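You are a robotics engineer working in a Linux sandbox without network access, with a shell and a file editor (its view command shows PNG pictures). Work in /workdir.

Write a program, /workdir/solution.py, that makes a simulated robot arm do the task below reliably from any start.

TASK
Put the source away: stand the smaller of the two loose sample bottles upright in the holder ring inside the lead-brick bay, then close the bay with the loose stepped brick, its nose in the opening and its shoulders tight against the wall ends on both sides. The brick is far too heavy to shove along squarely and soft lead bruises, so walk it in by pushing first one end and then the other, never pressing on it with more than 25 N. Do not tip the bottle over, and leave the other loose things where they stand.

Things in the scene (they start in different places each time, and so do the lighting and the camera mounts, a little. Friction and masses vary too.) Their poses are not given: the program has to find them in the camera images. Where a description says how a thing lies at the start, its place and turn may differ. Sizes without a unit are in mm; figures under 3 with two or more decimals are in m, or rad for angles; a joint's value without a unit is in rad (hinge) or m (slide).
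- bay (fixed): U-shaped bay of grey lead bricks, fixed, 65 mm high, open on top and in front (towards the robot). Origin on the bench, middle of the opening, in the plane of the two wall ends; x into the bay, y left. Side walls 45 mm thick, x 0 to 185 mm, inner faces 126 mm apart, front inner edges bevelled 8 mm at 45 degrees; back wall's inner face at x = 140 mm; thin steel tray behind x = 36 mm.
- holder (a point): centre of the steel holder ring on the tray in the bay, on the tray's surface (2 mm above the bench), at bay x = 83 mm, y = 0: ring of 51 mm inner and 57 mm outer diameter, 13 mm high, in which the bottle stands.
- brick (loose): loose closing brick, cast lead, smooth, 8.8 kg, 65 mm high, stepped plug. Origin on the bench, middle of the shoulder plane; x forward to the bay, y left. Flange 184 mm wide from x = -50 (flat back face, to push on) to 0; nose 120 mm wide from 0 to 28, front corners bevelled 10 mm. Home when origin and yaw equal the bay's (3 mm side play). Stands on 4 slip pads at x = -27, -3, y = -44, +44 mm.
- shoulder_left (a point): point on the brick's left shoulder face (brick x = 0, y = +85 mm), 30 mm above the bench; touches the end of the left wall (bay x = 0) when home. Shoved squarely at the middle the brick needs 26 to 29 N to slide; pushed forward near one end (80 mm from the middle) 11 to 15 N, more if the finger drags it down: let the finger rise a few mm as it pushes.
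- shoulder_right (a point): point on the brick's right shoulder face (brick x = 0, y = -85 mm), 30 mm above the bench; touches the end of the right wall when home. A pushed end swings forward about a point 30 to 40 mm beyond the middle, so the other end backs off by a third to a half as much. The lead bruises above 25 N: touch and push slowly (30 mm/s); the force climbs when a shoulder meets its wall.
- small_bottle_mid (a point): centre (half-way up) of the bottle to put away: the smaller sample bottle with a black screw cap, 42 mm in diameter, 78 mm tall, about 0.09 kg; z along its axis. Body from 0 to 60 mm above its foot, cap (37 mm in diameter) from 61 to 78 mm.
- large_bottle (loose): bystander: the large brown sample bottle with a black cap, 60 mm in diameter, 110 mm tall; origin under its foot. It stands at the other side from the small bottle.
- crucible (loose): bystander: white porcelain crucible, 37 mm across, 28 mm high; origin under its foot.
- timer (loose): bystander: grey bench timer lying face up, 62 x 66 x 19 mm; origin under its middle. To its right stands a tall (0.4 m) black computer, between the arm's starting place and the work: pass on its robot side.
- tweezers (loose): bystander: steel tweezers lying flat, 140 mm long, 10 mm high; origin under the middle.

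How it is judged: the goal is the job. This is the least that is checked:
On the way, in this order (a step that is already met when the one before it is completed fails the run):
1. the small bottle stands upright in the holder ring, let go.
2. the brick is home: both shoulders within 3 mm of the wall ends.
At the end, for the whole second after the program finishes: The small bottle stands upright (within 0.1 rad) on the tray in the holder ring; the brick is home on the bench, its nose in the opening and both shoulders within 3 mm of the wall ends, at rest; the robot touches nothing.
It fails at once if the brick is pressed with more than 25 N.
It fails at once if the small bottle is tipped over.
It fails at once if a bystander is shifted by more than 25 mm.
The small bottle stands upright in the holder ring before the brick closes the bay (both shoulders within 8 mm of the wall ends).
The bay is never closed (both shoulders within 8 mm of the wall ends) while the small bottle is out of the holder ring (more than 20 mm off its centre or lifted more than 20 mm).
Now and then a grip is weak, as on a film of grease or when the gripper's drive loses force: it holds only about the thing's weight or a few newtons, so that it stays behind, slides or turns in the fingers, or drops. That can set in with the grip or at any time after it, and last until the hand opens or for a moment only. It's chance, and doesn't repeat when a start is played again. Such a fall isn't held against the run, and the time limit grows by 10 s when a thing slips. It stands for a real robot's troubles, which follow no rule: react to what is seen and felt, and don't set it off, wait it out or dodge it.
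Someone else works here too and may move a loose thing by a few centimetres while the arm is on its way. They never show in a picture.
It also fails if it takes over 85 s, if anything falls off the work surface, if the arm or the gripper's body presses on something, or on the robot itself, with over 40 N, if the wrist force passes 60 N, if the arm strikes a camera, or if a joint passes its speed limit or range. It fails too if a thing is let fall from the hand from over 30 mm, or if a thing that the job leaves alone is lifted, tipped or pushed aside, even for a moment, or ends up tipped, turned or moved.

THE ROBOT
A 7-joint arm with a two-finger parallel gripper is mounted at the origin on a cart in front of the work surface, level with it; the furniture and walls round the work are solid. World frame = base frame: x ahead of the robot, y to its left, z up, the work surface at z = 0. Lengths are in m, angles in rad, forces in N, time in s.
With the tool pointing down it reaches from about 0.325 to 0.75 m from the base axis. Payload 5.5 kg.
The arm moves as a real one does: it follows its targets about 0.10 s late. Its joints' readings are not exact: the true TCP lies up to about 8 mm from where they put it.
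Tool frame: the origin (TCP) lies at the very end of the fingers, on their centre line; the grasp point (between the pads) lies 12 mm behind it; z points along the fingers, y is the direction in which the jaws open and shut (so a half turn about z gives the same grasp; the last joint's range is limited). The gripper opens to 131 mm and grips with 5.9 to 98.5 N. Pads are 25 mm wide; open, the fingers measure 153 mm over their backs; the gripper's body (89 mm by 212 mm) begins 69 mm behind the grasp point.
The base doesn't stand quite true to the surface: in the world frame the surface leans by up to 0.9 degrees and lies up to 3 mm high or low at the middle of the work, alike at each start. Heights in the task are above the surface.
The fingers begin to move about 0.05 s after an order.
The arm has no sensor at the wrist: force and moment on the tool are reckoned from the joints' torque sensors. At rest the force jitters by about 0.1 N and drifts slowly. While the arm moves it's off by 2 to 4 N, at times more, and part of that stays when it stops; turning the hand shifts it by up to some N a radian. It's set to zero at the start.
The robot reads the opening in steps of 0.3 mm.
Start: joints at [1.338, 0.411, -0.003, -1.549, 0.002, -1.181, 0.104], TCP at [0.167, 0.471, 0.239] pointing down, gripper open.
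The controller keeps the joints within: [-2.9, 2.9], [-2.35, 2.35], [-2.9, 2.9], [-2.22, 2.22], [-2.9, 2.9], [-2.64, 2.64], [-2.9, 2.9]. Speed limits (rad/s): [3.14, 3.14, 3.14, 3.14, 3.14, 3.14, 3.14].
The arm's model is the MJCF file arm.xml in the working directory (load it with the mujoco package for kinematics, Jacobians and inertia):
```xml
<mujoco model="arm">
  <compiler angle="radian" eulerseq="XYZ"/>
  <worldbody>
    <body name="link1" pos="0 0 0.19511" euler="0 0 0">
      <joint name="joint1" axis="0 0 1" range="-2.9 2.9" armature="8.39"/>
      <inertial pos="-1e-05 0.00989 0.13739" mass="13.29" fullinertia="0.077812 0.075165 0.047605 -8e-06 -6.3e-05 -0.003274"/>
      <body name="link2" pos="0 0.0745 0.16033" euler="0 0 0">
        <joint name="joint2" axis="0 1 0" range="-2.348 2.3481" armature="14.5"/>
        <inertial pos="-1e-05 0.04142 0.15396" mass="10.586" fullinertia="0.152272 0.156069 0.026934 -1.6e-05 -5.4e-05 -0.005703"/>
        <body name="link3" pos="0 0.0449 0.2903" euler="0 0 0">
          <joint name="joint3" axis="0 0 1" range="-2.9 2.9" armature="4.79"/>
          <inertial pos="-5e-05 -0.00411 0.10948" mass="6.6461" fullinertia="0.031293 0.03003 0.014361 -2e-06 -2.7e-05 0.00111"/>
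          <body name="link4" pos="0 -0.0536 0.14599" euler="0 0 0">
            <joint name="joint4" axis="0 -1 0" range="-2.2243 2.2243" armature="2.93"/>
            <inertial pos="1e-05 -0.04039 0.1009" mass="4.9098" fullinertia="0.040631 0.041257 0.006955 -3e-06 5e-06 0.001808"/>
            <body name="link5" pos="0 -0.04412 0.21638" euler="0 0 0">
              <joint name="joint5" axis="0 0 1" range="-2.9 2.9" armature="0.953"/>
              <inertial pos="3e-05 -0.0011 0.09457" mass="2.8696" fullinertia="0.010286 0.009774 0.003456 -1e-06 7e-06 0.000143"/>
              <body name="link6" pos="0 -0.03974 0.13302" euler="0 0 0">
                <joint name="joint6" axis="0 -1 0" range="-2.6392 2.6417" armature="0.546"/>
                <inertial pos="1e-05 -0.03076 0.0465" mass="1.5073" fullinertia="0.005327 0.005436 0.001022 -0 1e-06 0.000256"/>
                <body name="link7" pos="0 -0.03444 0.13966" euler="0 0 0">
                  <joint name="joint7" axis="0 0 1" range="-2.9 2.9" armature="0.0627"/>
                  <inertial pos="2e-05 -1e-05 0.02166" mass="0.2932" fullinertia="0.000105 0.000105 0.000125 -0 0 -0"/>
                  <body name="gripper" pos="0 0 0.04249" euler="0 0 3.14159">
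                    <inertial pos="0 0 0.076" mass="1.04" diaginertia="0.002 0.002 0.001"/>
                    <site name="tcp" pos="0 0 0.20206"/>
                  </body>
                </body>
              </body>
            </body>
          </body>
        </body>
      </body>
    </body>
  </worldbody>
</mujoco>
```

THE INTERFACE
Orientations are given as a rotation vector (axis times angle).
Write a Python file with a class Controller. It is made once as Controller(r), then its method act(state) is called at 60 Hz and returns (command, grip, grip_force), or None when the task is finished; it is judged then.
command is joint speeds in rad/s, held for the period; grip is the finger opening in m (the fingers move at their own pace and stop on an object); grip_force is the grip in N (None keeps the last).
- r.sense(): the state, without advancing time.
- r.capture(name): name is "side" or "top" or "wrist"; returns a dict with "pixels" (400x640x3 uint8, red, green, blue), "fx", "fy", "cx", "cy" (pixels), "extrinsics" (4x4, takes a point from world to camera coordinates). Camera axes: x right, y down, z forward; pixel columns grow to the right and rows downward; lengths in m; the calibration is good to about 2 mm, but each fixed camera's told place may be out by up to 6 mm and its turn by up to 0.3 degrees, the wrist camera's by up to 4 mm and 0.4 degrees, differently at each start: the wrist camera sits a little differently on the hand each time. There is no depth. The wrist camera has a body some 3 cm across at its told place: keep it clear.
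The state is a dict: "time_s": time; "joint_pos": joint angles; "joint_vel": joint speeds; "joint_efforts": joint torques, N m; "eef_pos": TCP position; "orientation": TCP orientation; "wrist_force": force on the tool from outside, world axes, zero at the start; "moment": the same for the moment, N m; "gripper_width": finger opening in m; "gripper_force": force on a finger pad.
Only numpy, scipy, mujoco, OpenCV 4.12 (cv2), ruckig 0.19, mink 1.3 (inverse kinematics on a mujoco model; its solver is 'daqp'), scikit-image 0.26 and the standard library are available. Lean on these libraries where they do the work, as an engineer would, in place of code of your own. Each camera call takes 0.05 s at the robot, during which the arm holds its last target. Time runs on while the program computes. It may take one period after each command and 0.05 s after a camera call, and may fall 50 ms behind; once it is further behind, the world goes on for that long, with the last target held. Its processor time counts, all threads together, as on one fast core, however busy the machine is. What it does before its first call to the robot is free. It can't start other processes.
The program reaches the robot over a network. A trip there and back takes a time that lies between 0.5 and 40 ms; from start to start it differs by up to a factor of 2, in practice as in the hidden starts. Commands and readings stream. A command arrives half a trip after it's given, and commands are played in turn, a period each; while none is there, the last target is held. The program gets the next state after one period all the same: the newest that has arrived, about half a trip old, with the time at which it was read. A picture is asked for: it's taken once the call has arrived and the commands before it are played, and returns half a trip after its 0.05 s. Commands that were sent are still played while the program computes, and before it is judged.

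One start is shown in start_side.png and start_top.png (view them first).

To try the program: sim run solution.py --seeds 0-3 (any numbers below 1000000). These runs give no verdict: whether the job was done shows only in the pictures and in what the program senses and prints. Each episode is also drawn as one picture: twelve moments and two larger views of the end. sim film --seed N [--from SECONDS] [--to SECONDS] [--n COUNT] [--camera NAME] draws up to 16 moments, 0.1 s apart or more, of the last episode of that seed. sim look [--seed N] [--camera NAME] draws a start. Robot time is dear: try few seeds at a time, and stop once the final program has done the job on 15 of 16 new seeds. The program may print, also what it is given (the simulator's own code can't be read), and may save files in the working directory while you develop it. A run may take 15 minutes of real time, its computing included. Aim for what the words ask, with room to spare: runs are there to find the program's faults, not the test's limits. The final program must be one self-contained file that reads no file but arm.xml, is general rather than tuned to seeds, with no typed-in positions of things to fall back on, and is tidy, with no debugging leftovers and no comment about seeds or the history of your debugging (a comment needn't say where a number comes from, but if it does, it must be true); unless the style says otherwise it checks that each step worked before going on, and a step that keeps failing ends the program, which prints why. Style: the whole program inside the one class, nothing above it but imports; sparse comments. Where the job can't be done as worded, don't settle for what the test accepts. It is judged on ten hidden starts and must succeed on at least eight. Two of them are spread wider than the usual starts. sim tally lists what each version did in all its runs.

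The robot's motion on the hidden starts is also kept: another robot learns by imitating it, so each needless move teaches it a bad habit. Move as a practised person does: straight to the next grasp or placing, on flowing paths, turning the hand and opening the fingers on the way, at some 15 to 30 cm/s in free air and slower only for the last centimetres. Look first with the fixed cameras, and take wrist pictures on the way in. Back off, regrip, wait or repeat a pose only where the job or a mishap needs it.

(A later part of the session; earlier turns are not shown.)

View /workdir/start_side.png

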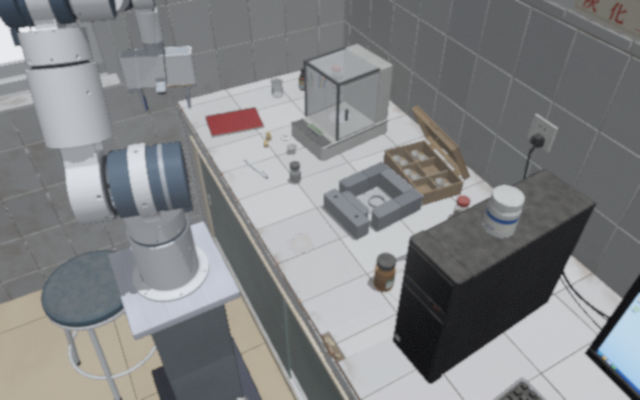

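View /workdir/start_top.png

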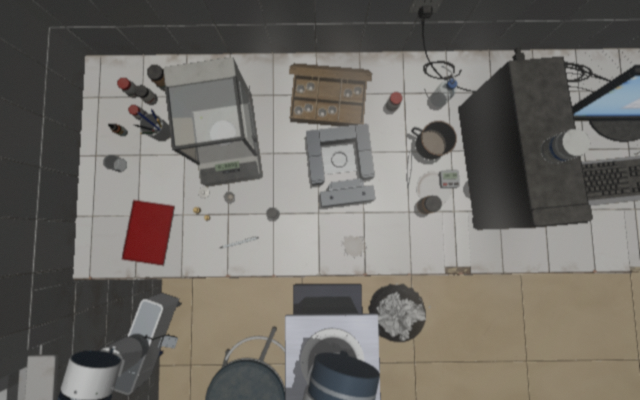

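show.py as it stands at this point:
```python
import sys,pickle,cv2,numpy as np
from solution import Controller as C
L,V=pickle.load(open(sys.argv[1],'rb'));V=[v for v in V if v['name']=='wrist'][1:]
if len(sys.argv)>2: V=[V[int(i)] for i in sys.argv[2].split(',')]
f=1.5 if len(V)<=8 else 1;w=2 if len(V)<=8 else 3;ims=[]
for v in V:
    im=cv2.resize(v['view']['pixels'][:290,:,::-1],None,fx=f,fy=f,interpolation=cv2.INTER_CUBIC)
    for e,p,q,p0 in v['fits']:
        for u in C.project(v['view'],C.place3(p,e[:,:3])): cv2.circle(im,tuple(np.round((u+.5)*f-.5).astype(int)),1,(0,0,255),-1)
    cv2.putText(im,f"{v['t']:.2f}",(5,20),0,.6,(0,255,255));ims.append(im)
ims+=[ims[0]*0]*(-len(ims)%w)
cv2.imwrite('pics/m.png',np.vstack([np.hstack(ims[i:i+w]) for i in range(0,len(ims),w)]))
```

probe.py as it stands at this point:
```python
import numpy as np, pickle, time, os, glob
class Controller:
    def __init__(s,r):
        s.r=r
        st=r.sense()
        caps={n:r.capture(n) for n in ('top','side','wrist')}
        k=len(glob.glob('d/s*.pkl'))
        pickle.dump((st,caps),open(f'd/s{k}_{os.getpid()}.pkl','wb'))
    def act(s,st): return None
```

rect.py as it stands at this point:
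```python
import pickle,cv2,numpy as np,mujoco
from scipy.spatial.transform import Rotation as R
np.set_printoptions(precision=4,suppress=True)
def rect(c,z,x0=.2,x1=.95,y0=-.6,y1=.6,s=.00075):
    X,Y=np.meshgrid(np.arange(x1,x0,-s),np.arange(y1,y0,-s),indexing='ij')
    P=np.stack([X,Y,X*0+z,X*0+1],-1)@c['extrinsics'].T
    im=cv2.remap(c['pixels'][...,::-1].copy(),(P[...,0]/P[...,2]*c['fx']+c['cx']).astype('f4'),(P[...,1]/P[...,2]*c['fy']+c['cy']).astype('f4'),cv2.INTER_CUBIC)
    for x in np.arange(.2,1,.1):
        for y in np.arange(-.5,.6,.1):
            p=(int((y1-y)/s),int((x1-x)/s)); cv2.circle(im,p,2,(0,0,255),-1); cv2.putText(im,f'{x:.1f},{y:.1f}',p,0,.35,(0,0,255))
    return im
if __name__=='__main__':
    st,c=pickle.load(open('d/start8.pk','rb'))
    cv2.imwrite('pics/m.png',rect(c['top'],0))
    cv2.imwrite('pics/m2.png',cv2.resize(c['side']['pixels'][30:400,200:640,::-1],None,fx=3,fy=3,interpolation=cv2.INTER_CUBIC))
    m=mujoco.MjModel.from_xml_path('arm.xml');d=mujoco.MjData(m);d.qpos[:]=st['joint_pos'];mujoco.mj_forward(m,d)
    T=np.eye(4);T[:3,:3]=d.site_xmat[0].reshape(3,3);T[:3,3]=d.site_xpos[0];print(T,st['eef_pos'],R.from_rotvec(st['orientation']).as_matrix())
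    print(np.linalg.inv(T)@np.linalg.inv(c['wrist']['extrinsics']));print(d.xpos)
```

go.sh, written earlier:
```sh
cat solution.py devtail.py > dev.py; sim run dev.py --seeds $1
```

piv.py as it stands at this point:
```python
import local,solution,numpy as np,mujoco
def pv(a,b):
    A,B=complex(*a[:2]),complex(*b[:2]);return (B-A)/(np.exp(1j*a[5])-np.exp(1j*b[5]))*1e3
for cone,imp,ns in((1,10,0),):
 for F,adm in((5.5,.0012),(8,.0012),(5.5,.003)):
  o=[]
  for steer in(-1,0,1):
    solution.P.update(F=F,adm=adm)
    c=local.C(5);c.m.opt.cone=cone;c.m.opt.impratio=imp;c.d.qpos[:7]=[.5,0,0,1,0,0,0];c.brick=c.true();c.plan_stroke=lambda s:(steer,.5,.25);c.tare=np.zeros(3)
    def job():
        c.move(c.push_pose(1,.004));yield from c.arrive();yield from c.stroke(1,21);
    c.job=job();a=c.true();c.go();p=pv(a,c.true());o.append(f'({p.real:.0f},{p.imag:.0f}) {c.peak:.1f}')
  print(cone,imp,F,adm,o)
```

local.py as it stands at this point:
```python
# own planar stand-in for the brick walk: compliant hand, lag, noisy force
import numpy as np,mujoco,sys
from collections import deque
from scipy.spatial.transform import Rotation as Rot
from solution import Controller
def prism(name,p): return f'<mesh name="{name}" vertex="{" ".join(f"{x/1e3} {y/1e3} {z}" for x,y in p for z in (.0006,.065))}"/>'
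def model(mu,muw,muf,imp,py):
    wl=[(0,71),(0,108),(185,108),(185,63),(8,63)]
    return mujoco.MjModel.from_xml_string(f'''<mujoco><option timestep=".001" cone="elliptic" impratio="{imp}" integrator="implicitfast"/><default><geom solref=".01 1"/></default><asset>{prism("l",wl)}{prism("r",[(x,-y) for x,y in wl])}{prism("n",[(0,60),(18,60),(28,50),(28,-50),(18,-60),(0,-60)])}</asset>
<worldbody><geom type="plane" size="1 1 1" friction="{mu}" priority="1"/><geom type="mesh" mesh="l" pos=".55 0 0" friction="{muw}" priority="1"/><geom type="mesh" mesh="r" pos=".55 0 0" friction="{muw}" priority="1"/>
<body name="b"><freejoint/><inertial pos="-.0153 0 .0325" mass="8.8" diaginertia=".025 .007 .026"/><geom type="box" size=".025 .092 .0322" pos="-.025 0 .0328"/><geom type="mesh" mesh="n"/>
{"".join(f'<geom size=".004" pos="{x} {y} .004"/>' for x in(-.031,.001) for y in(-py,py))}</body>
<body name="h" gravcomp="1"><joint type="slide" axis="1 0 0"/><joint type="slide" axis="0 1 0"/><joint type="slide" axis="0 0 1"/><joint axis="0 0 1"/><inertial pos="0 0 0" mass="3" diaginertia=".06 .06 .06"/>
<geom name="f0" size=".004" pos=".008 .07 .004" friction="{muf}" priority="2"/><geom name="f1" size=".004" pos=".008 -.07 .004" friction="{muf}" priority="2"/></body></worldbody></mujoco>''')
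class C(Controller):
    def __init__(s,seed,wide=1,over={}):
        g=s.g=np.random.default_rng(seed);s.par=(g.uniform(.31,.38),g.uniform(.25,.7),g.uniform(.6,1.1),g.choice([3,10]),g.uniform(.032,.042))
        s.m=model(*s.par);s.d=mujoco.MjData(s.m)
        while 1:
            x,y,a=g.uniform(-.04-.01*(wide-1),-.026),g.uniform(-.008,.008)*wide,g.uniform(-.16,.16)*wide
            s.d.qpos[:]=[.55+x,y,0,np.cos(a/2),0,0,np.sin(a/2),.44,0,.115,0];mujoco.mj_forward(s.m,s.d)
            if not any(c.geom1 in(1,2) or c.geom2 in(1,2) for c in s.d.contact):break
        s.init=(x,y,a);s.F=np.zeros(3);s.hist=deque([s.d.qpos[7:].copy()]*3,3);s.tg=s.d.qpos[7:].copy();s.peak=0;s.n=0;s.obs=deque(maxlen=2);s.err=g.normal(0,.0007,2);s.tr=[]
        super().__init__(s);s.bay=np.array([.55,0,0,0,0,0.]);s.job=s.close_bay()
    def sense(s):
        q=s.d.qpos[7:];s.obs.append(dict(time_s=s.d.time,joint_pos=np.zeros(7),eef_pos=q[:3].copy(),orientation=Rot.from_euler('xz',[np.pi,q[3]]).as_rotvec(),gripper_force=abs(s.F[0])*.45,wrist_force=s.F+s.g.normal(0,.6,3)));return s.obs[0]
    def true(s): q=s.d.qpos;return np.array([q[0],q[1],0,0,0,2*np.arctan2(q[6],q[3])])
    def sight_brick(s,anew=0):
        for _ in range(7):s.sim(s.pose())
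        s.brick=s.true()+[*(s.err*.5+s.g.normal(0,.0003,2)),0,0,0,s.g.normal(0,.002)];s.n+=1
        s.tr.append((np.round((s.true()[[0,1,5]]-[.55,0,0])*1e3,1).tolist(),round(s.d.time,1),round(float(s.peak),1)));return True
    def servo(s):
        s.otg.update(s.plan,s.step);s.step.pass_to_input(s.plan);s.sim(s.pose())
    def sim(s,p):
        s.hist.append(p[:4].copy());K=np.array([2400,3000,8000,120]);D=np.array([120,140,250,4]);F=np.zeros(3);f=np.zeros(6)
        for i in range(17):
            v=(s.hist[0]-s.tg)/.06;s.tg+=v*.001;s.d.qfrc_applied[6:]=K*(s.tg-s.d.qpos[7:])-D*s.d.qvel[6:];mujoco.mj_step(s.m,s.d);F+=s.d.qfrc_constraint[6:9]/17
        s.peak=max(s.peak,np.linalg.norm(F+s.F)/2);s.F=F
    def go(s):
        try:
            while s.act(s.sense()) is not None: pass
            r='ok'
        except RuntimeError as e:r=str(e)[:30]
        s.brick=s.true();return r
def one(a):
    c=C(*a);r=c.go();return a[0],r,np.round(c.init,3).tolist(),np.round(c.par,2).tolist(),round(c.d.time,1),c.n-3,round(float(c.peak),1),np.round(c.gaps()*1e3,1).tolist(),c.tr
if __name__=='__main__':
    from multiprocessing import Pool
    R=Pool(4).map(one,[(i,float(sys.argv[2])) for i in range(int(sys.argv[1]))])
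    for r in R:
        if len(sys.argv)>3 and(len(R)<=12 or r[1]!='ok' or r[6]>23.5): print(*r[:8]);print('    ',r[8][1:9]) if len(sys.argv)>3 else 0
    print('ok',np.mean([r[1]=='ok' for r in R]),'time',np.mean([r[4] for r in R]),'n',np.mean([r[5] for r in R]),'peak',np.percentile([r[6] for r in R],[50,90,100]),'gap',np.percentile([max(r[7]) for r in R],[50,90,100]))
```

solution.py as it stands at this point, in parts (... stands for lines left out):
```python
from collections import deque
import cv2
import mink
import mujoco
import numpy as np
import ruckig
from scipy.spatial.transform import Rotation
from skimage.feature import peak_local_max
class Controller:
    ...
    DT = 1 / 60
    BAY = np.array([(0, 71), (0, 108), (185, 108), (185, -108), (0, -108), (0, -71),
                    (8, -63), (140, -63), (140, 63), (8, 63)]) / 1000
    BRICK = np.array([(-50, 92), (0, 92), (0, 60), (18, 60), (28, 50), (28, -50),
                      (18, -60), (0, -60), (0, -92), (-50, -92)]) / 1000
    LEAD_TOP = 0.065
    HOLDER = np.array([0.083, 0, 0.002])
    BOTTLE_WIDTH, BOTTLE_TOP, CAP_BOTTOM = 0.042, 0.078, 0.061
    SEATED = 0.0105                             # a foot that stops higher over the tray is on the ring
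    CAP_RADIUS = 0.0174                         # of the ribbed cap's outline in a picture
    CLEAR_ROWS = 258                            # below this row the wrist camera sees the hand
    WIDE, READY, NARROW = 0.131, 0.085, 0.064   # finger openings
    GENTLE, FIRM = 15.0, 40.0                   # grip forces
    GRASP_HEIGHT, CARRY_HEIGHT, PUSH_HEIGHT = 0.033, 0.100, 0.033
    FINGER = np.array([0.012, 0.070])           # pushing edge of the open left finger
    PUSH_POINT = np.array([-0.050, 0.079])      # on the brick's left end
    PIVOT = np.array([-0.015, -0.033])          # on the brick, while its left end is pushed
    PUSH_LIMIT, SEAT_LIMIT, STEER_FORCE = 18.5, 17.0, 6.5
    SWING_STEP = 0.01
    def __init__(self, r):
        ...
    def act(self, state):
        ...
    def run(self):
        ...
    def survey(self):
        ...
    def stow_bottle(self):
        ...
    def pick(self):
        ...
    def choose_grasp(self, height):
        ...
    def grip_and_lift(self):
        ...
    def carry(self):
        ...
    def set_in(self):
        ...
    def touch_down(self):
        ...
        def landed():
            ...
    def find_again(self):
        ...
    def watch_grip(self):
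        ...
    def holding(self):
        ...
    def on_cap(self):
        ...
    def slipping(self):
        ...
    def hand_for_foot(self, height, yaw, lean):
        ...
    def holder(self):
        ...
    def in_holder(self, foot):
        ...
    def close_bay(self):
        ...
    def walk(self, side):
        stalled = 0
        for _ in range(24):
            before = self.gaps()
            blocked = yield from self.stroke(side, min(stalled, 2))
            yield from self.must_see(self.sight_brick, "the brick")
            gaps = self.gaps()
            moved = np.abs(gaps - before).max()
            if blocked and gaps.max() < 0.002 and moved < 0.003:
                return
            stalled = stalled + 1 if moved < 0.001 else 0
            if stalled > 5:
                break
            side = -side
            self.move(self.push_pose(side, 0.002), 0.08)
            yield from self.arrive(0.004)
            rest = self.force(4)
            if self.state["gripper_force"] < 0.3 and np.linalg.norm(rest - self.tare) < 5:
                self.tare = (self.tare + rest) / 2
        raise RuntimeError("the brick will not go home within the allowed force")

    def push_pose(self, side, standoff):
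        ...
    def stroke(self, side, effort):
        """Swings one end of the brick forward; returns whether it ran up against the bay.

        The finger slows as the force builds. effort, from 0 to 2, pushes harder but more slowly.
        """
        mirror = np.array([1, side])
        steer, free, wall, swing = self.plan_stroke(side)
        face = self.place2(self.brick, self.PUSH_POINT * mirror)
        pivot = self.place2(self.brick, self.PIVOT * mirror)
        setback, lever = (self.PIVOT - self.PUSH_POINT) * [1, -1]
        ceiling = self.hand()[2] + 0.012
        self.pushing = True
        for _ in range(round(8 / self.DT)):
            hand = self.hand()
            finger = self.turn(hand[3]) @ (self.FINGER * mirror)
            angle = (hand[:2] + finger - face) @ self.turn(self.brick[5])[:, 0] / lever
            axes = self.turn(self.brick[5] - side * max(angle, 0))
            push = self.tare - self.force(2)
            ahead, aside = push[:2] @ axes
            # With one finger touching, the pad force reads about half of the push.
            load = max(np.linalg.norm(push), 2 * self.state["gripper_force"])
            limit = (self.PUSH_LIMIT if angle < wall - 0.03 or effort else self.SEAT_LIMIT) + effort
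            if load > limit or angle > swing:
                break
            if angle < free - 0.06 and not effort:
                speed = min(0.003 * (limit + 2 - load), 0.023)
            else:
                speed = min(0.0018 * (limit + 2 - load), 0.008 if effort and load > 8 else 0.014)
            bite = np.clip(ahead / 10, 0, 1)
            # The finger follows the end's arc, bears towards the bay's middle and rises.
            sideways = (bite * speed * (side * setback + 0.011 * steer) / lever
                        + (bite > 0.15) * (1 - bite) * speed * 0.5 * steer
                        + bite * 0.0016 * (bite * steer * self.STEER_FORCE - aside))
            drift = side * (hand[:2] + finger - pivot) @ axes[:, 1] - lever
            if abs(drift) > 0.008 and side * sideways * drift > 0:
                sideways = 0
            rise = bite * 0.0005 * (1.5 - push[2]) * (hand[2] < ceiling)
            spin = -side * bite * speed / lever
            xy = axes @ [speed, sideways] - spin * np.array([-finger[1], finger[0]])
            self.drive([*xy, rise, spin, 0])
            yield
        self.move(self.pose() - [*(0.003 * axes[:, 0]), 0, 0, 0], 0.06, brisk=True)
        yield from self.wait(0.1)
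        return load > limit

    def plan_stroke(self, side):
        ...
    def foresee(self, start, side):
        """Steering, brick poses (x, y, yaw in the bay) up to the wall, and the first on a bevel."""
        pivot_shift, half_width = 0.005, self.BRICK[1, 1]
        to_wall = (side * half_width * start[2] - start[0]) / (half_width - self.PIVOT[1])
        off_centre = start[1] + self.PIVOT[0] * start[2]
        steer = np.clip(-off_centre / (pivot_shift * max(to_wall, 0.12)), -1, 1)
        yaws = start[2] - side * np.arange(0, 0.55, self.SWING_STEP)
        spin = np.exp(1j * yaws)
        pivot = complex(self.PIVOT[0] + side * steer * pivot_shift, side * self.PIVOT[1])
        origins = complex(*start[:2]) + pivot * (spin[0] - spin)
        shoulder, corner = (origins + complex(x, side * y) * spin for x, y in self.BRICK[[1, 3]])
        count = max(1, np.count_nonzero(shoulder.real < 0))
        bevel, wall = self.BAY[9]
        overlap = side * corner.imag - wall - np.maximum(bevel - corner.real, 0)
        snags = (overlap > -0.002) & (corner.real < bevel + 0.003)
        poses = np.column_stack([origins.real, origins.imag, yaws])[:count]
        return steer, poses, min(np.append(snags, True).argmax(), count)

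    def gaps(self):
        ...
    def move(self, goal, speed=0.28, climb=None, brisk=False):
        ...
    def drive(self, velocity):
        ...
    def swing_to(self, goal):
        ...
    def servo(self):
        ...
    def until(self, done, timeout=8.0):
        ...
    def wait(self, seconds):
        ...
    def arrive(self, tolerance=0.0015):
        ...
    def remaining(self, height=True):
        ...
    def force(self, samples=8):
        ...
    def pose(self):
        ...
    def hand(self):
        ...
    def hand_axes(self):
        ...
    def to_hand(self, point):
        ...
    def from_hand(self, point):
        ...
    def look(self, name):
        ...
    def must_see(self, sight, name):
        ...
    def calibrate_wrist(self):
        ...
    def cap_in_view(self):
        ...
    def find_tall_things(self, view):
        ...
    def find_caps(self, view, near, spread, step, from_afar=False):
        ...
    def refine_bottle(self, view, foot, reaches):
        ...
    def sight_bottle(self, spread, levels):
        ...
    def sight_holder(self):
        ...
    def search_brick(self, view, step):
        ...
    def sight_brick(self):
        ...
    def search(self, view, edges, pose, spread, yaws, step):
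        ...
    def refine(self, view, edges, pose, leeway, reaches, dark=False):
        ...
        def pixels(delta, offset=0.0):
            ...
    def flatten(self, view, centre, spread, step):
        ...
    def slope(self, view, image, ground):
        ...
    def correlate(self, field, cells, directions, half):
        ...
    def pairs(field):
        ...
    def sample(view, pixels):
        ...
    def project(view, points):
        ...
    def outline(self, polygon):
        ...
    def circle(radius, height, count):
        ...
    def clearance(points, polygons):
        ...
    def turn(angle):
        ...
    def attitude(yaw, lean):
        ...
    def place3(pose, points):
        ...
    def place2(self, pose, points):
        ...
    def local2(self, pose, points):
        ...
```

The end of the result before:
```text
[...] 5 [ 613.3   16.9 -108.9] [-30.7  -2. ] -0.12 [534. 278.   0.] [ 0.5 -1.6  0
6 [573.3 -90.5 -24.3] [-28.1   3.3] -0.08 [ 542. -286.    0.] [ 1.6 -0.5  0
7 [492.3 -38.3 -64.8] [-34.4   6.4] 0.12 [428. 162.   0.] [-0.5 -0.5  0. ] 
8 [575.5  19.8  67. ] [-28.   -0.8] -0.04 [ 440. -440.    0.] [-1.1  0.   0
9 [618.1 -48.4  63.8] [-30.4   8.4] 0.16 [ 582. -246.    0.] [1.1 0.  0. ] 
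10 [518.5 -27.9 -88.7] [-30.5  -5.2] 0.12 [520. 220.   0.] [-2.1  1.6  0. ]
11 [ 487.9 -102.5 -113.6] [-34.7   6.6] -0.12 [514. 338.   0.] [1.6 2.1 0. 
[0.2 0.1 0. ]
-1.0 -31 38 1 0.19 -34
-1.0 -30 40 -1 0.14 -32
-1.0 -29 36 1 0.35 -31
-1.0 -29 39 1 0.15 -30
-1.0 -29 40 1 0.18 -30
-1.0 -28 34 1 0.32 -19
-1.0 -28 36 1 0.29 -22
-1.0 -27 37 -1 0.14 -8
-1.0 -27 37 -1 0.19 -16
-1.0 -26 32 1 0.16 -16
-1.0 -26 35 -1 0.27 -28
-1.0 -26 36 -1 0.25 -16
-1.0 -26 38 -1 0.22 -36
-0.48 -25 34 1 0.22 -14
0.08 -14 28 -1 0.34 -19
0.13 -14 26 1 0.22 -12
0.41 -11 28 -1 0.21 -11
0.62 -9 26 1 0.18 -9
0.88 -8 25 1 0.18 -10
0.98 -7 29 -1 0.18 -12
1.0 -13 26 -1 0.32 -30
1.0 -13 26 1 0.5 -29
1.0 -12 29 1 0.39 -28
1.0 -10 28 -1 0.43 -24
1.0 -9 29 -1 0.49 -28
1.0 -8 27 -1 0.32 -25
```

```bash
cd /workdir; export OMP_NUM_THREADS=1; sed -i 's/for x in(-.031,.001)/for x in(-.044,-.004)/; s/pos="-.0153 0 .0325"/pos="-.021 0 .0325"/; s/g.uniform(.032,.042)/g.uniform(.036,.044)/; s/g.uniform(.31,.38)/g.uniform(.29,.35)/' local.py
cat > piv.py <<'E'
import local,solution,numpy as np,mujoco
def pv(a,b):
    A,B=complex(*a[:2]),complex(*b[:2]);return (B-A)/(np.exp(1j*a[5])-np.exp(1j*b[5]))*1e3
for seed in(1,2,3,5):
  o=[]
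  for steer in(-1,0,1):
    c=local.C(seed);c.d.qpos[:7]=[.5,0,0,1,0,0,0];c.brick=c.true();c.plan_stroke=lambda s:(steer,.5,.5,.25);c.tare=np.zeros(3)
    def job():
        c.move(c.push_pose(1,.004)-[.02,0,0,0,0]);yield from c.arrive();c.move(c.push_pose(1,.004));yield from c.arrive();yield from c.stroke(1,0);
    c.job=job();a=c.true();c.go();p=pv(a,c.true());o.append(f'({p.real:.0f},{p.imag:.0f}) {c.peak:.1f}')
  print(o)
E
python piv.py; echo before; python local.py 200 1; python local.py 200 1.5
python - <<'E'
s=open('solution.py').read()
def rep(a,b):
    global s
    assert s.count(a)==1,(s.count(a),a);s=s.replace(a,b)
a=s.index("        pivot_shift, half_width");b=s.index("        origins = complex")
s=s[:a]+'''        half_width, (along, across) = self.BRICK[1, 1], self.PIVOT
        to_wall = max((side * half_width * start[2] - start[0]) / (half_width - across), 0.12)
        drift = side * across * (np.cos(start[2]) - np.cos(start[2] - side * to_wall))
        off_centre = start[1] + along * start[2] + drift
        # A sideways push moves the pivot, and further towards the back face than towards the nose.
        shift = 0.011 if side * off_centre > 0 else 0.004
        steer = np.clip(-off_centre / (shift * to_wall), -1, 1)
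        yaws = start[2] - side * np.arange(0, 0.55, self.SWING_STEP)
        spin = np.exp(1j * yaws)
        pivot = complex(along + side * steer * shift, side * across)
'''+s[b:]
rep("            if load > limit or angle > swing:","            if load > limit or angle > swing - 0.02:")
open('solution.py','w').write(s)
E
echo after; python local.py 200 1; python local.py 200 1.5;  python local.py 200 2
```

```text
['(-27,-38) 14.3', '(-15,-36) 12.1', '(-9,-32) 12.1']
['(-28,-41) 13.6', '(-16,-38) 11.8', '(-7,-34) 12.1']
['(-28,-36) 12.9', '(-16,-34) 11.0', '(-7,-28) 11.1']
['(-27,-36) 14.5', '(-14,-33) 12.3', '(-7,-27) 12.6']
before
ok 0.985 time 16.177 n 5.985 peak [18.5 18.8 21.6] gap [ 0.8  1.2 12.8]
ok 0.98 time 17.3145 n 6.55 peak [18.4 18.7 21.8] gap [ 0.8  1.2 20.6]
after
ok 1.0 time 16.1205 n 6.315 peak [18.5 18.8 19.1] gap [0.8 1.2 1.8]
ok 0.995 time 17.5325 n 6.99 peak [18.5 18.8 21.4] gap [ 0.8  1.2 16.9]
ok 0.935 time 19.796499999999998 n 8.09 peak [18.5 18.9 21.9] gap [ 0.8   1.31 31.6 ]
```

```bash
cd /workdir; sed -i 's/moved < 0.003:/moved < 0.0024:/' solution.py; sh go.sh 24,26,27,28 > log2.txt; cut -c1-175 log2.txt | grep -v drawn
```

```text
seed 24: ran (34.06 s, 0.14 s of it while the program computed)
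  peaks (forces smoothed over 0.04 s; joint_speed as a share of its limit): {'wrist_N': 19.66, 'joint_speed': 0.48}; upsets: ['small_bottle was moved 35 mm at 3.3 s']
  printed:
    0.00 survey bay [584.4  74.8   0.1  -0.   -0.1  -4.7] bottle [ 508. -426.    0.] mount [-2.7 -3.7  0. ]
    4.02 bottle [ 487.3 -449.8   -3.3] [0.98, 0.38, 0.4] hand [ 507.5 -411.3  134.8]
    4.51 bottle [ 487.4 -450.4   -3.7] [0.98, 0.53, 0.22] hand [ 500.2 -438.7  122.2]
    8.80 holder True [669.2  73.    7.7] [ 5.7  3.2 -2.4] foot [ 8.3 -0.5 31. ] [0.75, 0.96]
    9.49 holder True [669.7  72.9   6.3] [10.4  5.6 -1.9] foot [ 7.7 -0.1 30.8] [0.79, 0.93]
    11.14 down [ 0.6 -0.4 -1.3]
    11.78 bottle [670.4  72.9   3.1] [0.75, 0.32, 0.33] hand [668.5  69.8  80.4]
    13.06 brick [ -28.9   -1.  -144.4   -3.7] gaps [16.7 41.1] bay [586.7  74.6   4.2  -1.7] [0.84, 0.62] 
    13.78 brick [ -28.9   -1.  -147.1   -3. ] gaps [16.5 41.4] bay [586.7  74.2   4.2  -1.5] [0.64, 0.54] 
    17.43 brick [-20.2   3.8 243.4  -2.6] gaps [40.7 -0.3] bay [587.6  73.8   3.5  -1.4] [0.64, 0.95] side -1 [0] blocked True max 18.7 med [ 9.8  0.2 -0.3]
    20.08 brick [-10.1  -2.  -64.6  -2.4] gaps [ 4.6 15.6] bay [587.2  74.6   3.2  -1.1] [0.73, 0.58] side 1 [0] blocked False max 12.2 med [10.3  0.2  1.2]
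    22.08 brick [-7.   0.5 30.7 -1.9] gaps [9.6 4.4] bay [587.5  74.    2.9  -1.1] [0.74, 0.69] side -1 [0] blocked False max 14.0 med [11.5  3.2 -0.4]
    24.38 brick [ -4.6  -0.8 -66.9  -1.9] gaps [-1.  10.3] bay [587.4  74.4   2.7  -1. ] [0.68, 0.47] side 1 [0] blocked True max 19.1 med [ 9.4  0.4 -1.4]
    26.64 brick [-1.4  0.4 38.3 -1.6] gaps [ 4.6 -1.9] bay [587.3  73.9   2.6  -1.6] [0.69, 0.62] side -1 [0] blocked True max 18.1 med [ 9.2 -1.6  1.3]
    28.55 brick [ -0.5  -0.  -18.2  -1.6] gaps [-1.1  2. ] bay [587.6  74.3   2.5  -2. ] [0.77, 0.5] side 1 [0] blocked True max 18.9 med [10.6  2.9 -2.5]
    30.26 brick [ 0.7  0.3 15.1 -1.4] gaps [ 0.6 -2. ] bay [587.4  73.8   2.5  -2.4] [0.75, 0.65] side -1 [0] blocked True max 18.4 med [ 9.9 -4.2 -0.1]
    31.96 brick [ 0.7 -0.1 -4.  -1.6] gaps [-1.  -0.3] bay [587.7  74.4   2.6  -2.5] [0.78, 0.54] side 1 [0] blocked True max 18.7 med [12.1  2.1 -3.8]
    32.59 brick [ 0.6 -0.  -4.7 -1. ] gaps [-1.  -0.2] bay [587.   74.1   2.5  -2.4] [0.73, 0.58] 
    Done: the bottle is in the holder and the bay is closed.
    d/run_587_14706.pk
seed 26: stopped at 3.55 s: the force at the wrist passed 60 N (3.55 s, 0.1 s of it while the program computed)
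  peaks (forces smoothed over 0.04 s; joint_speed as a share of its limit): {'wrist_N': 66.45, 'joint_speed': 0.19}
  printed:
    0.00 survey bay [535.7 -26.6   0.1  -0.   -0.2  49.6] bottle [618. 184.   0.] mount [-1.1  2.7  0. ]
    2.18 bottle None [0.63] hand [543.6 231.1 148. ]
    2.73 bottle [623.6 188.5   1.7] [0.97, 0.5] hand [617.3 185.2 134.5]
seed 27: ran (30.03 s, 0.16 s of it while the program computed)
  peaks (forces smoothed over 0.04 s; joint_speed as a share of its limit): {'wrist_N': 20.77, 'joint_speed': 0.3}; upsets: ['small_bottle was moved 32 mm at 1.2 s']
  printed:
    0.00 survey bay [501.9  36.3   0.1   0.   -0.1 -40. ] bottle [486. 260.   0.] mount [ 2.7 -1.1  0. ]
    1.68 bottle [453.7 287.9   2.9] [0.88] hand [416.4 304.2 153.9]
    2.41 bottle [453.8 288.    2. ] [0.98, 0.5, 0.22] hand [464.4 279.1 103.2]
    5.54 holder True [581.1  41.5   0.6] [  2.9  -5.5 -44.4] foot [-0.3  0.6 31.5] [0.86, 0.96]
    6.28 holder True [580.8  41.9   0.4] [  1.2  -6.7 -46. ] foot [ 0.1  0.6 30.7] [0.85, 1.0]
    7.48 down [ 0.5 -0.3  3.2]
    8.10 bottle [580.7  42.    1.3] [0.96, 0.43] hand [578.2  40.1  76.9]
    9.01 brick [ -27.7    4.2 -104.6   -0.2] gaps [18.8 36.5] bay [496.8  43.9  -1.7 -46. ] [0.87, 0.76] 
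    9.76 brick [ -27.6    4.1 -105.7    1.4] gaps [18.6 36.6] bay [496.4  43.7  -1.7 -46.2] [0.76, 0.74] 
    12.04 brick [ -22.7   -1.2 -260.5    1. ] gaps [ 0.8 44.6] bay [496.4  44.1  -1.7 -46. ] [0.69, 0.68] side 1 [0] blocked True max 19.8 med [10.  -7.4  0.1]
    14.68 brick [-13.    0.2  66.5   0.9] gaps [18.6  7.3] bay [496.9  43.8  -1.4 -45.7] [0.7, 0.74] side -1 [0] blocked False max 12.2 med [ 8.1 -5.1  0.8]
    16.18 brick [-10.1  -0.8 -57.2   1. ] gaps [ 5.2 14.9] bay [496.5  44.   -1.6 -45.5] [0.7, 0.75] side 1 [0] blocked False max 11.2 med [8.8 1.9 0. ]
    17.57 brick [-7.2  0.5 31.5  0.9] gaps [9.9 4.6] bay [496.8  44.   -1.4 -45.5] [0.71, 0.81] side -1 [0] blocked False max 10.7 med [ 8.1 -1.1  2.1]
    19.06 brick [ -5.7  -0.5 -30.8   1.1] gaps [3.1 8.4] bay [496.6  44.2  -1.7 -45.3] [0.74, 0.71] side 1 [0] blocked False max 12.6 med [10.1 -0.2  1.9]
    21.12 brick [-3.3  0.8 50.7  0.8] gaps [ 7.6 -1. ] bay [496.8  43.9  -1.3 -45. ] [0.66, 0.78] side -1 [0] blocked True max 18.0 med [ 9.3 -1.7  0.2]
    22.82 brick [ -1.5  -0.3 -24.5   1.2] gaps [-0.6  3.6] bay [496.7  44.2  -1.7 -45.2] [0.71, 0.71] side 1 [0] blocked True max 19.2 med [10.  -0.3  1.8]
    24.67 brick [ 0.3 -0.2 16.8  0.9] gaps [ 1.2 -1.7] bay [496.5  44.   -1.3 -45.3] [0.66, 0.78] side -1 [0] blocked True max 18.2 med [10.3 -4.5 -0.4]
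    26.32 brick [ 0.7 -0.1 -8.4  1.3] gaps [-1.4 -0. ] bay [496.   44.2  -1.7 -44.9] [0.69, 0.7] side 1 [0] blocked True max 18.8 med [10.9  5.1 -2.3]
    27.96 brick [ 1.3 -0.1  7.   1. ] gaps [-0.7 -1.9] bay [496.3  44.   -1.3 -45. ] [0.7, 0.84] side -1 [0] blocked True max 18.4 med [11.7 -5.7  0.9]
    28.57 brick [ 0.2 -0.1  4.7  1.2] gaps [ 0.2 -0.6] bay [496.8  43.7  -1.2 -45.7] [0.74, 0.88] 
    Done: the bottle is in the holder and the bay is closed.
    d/run_497_14707.pk
seed 28: ran (28.48 s, 0.09 s of it while the program computed)
  peaks (forces smoothed over 0.04 s; joint_speed as a share of its limit): {'wrist_N': 20.06, 'joint_speed': 0.39}
  printed:
    0.00 survey bay [ 612.7  -10.4    0.1   -0.1   -0.1 -107.7] bottle [538. 196.   0.] mount [-1.1 -2.7  0. ]
    1.94 bottle [538.6 200.2   3.6] [0.93] hand [467.4 248.  151.1]
    2.32 bottle [539.9 200.2   4.8] [0.95, 0.48] hand [527.  209.6 133.1]
    5.42 holder True [689.8 -17.5   0.7] [   0.5   -6.2 -117.4] foot [ 0.5  0.4 32.2] [0.82, 0.96]
    6.15 holder True [689.5 -17.3   0.5] [   2.5   -9.  -118.4] foot [ 0.6  0.4 32. ] [0.85, 0.96]
    7.20 down [0.9 2.  5.1]
    7.82 bottle [689.5 -15.3   1. ] [0.95, 0.43] hand [686.4 -17.7  72.9]
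    8.73 brick [-34.5  -3.1 166.9  -0.2] gaps [48.6 20.3] bay [ 605.8   -9.1   -1.5 -118. ] [0.9, 0.73] 
    9.47 brick [-34.7  -3.3 165.8   1.1] gaps [48.7 20.7] bay [ 605.7   -9.7   -1.  -118.5] [0.63, 0.91] 
    13.23 brick [ -23.5   -7.6 -268.9    0.7] gaps [ 0.9 46.1] bay [ 605.3   -9.1   -1.3 -118.3] [0.66, 0.73] side 1 [0] blocked True max 21.6 med [ 9.4  1.  -0.1]
    16.69 brick [ -9.4   1.5 118.2   1. ] gaps [19.4 -0.7] bay [ 605.7   -9.3   -1.  -117.9] [0.68, 0.87] side -1 [0] blocked True max 17.5 med [10.3  2.5  0.1]
    19.11 brick [ -4.5  -1.1 -57.3   0.8] gaps [-0.3  9.4] bay [ 605.6   -9.    -1.2 -118. ] [0.68, 0.78] side 1 [0] blocked True max 19.5 med [ 9.1 -0.6  0.9]
    21.29 brick [-1.1  0.3 34.1  0.9] gaps [ 4.  -1.8] bay [ 605.2   -9.1   -1.  -118.1] [0.7, 0.8] side -1 [0] blocked True max 18.8 med [ 9.4 -0.9  0. ]
    23.12 brick [  0.1   0.1 -15.6   1. ] gaps [-1.4  1.2] bay [ 604.8   -9.    -1.3 -117.8] [0.71, 0.72] side 1 [0] blocked True max 17.1 med [9.4 2.9 0.6]
    24.84 brick [ 0.8  0.  14.2  0.9] gaps [ 0.4 -2. ] bay [ 605.1   -9.1   -0.9 -117.5] [0.74, 0.8] side -1 [0] blocked True max 17.7 med [11.  -4.8 -1.1]
    26.43 brick [ 1.   0.  -3.8  1. ] gaps [-1.4 -0.7] bay [ 605.    -9.    -1.3 -117. ] [0.69, 0.77] side 1 [0] blocked True max 18.0 med [12.6  2.9 -2.6]
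    27.07 brick [ 0.5 -0.2 -7.4  0.9] gaps [-1.1  0.2] bay [ 605.    -9.3   -1.2 -116.7] [0.63, 0.68] 
    Done: the bottle is in the holder and the bay is closed.
    d/run_605_14705.pk
4 run
```

View /workdir/pics/film_37_26.png

```bash
cd /workdir; ls pics | grep _26; python show.py d/run_587_14706.pk 1,2,3,4,5,6,8,14
```

View /workdir/pics/m.png

```text
The path /workdir/pics/film_37_26.png does not exist. Please provide a valid path.
```

```text
film_40_26.png
```

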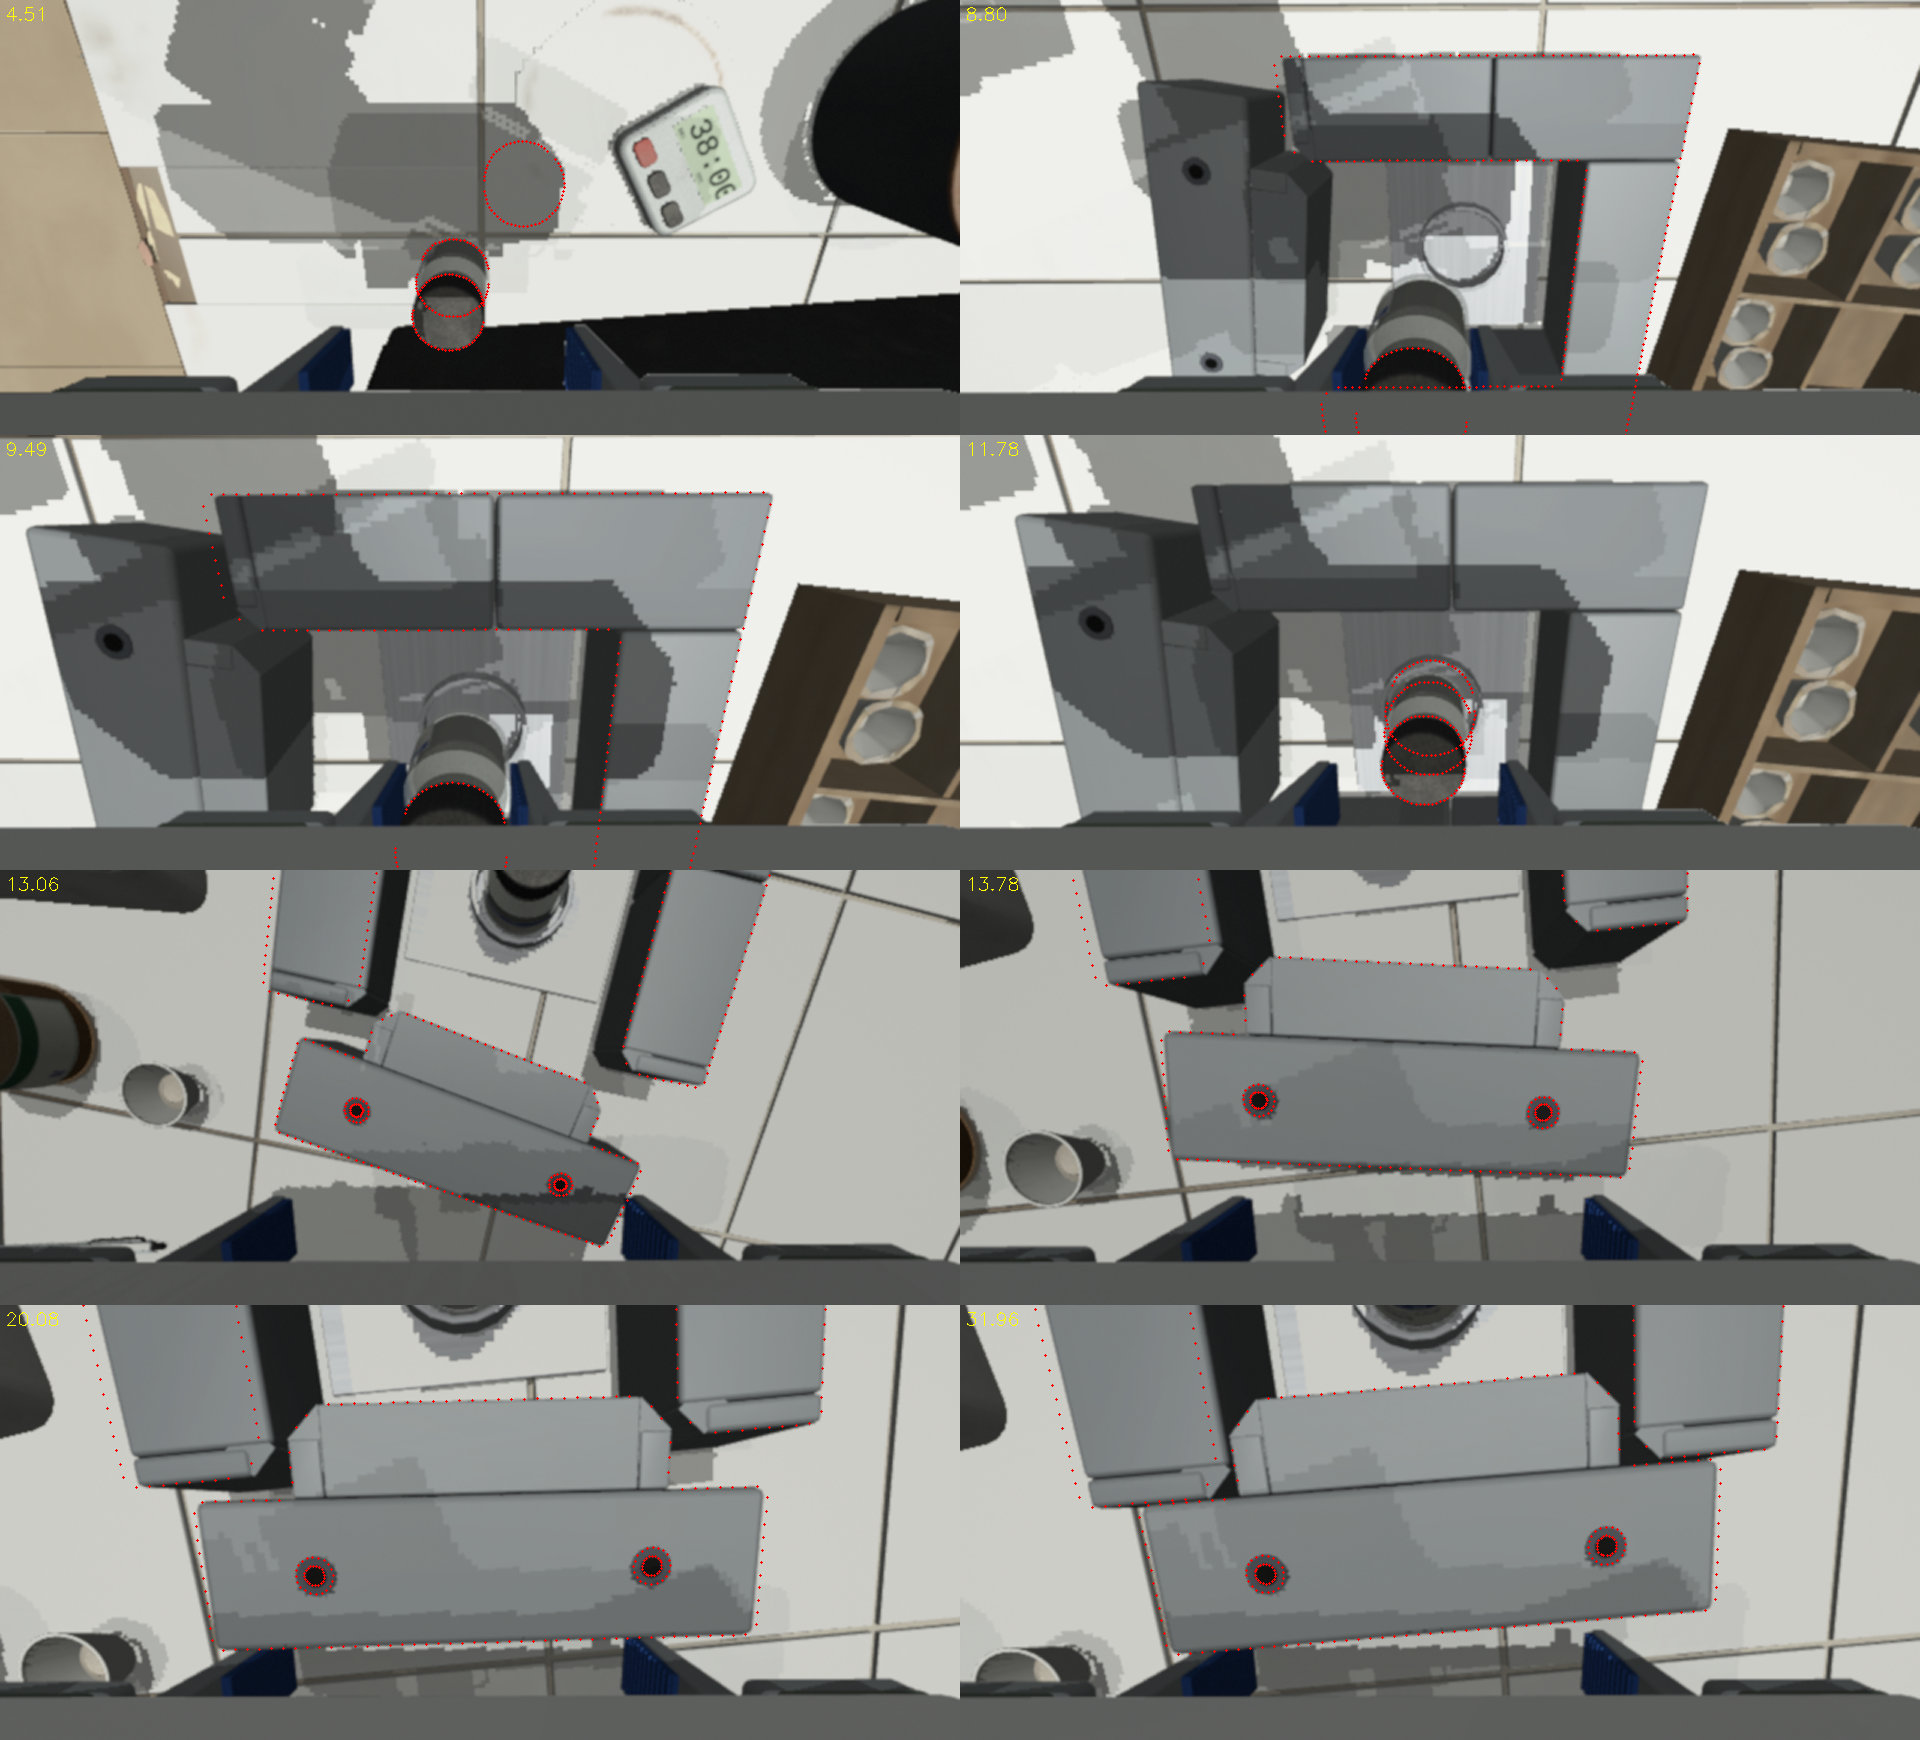

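View /workdir/pics/film_40_26.png

```bash
cd /workdir; sim run probe.py --seeds 26 | tail -1; ls -t d | head -2; python - <<'E'
import glob,os,pickle,cv2,shutil,numpy as np
from rect import rect
f=max(glob.glob('d/s*.pkl'),key=os.path.getmtime);shutil.copy(f,'d/start12.pk')
st,c=pickle.load(open(f,'rb'))
a=rect(c['top'],0,.4,.95,-.05,.6,.0007)
cv2.imwrite('pics/m.png',np.hstack([a,cv2.resize(c['side']['pixels'][30:240,240:450,::-1],(a.shape[0],)*2,interpolation=cv2.INTER_CUBIC)]))
E
```

View /workdir/pics/m.png

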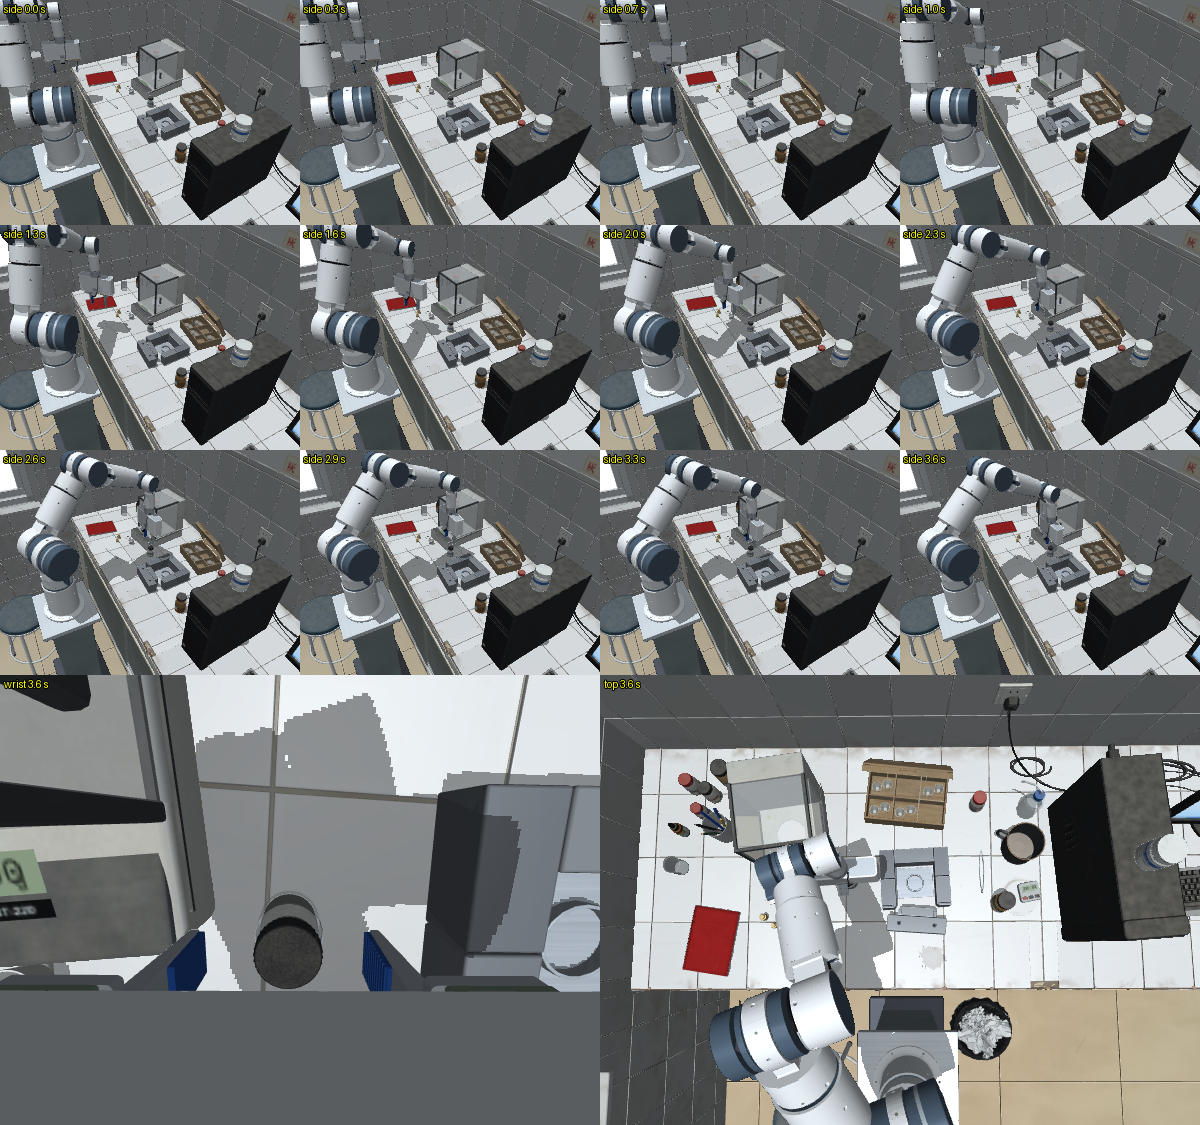

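```text
1 run
s12_14820.pkl
run_587_14706.pk
```

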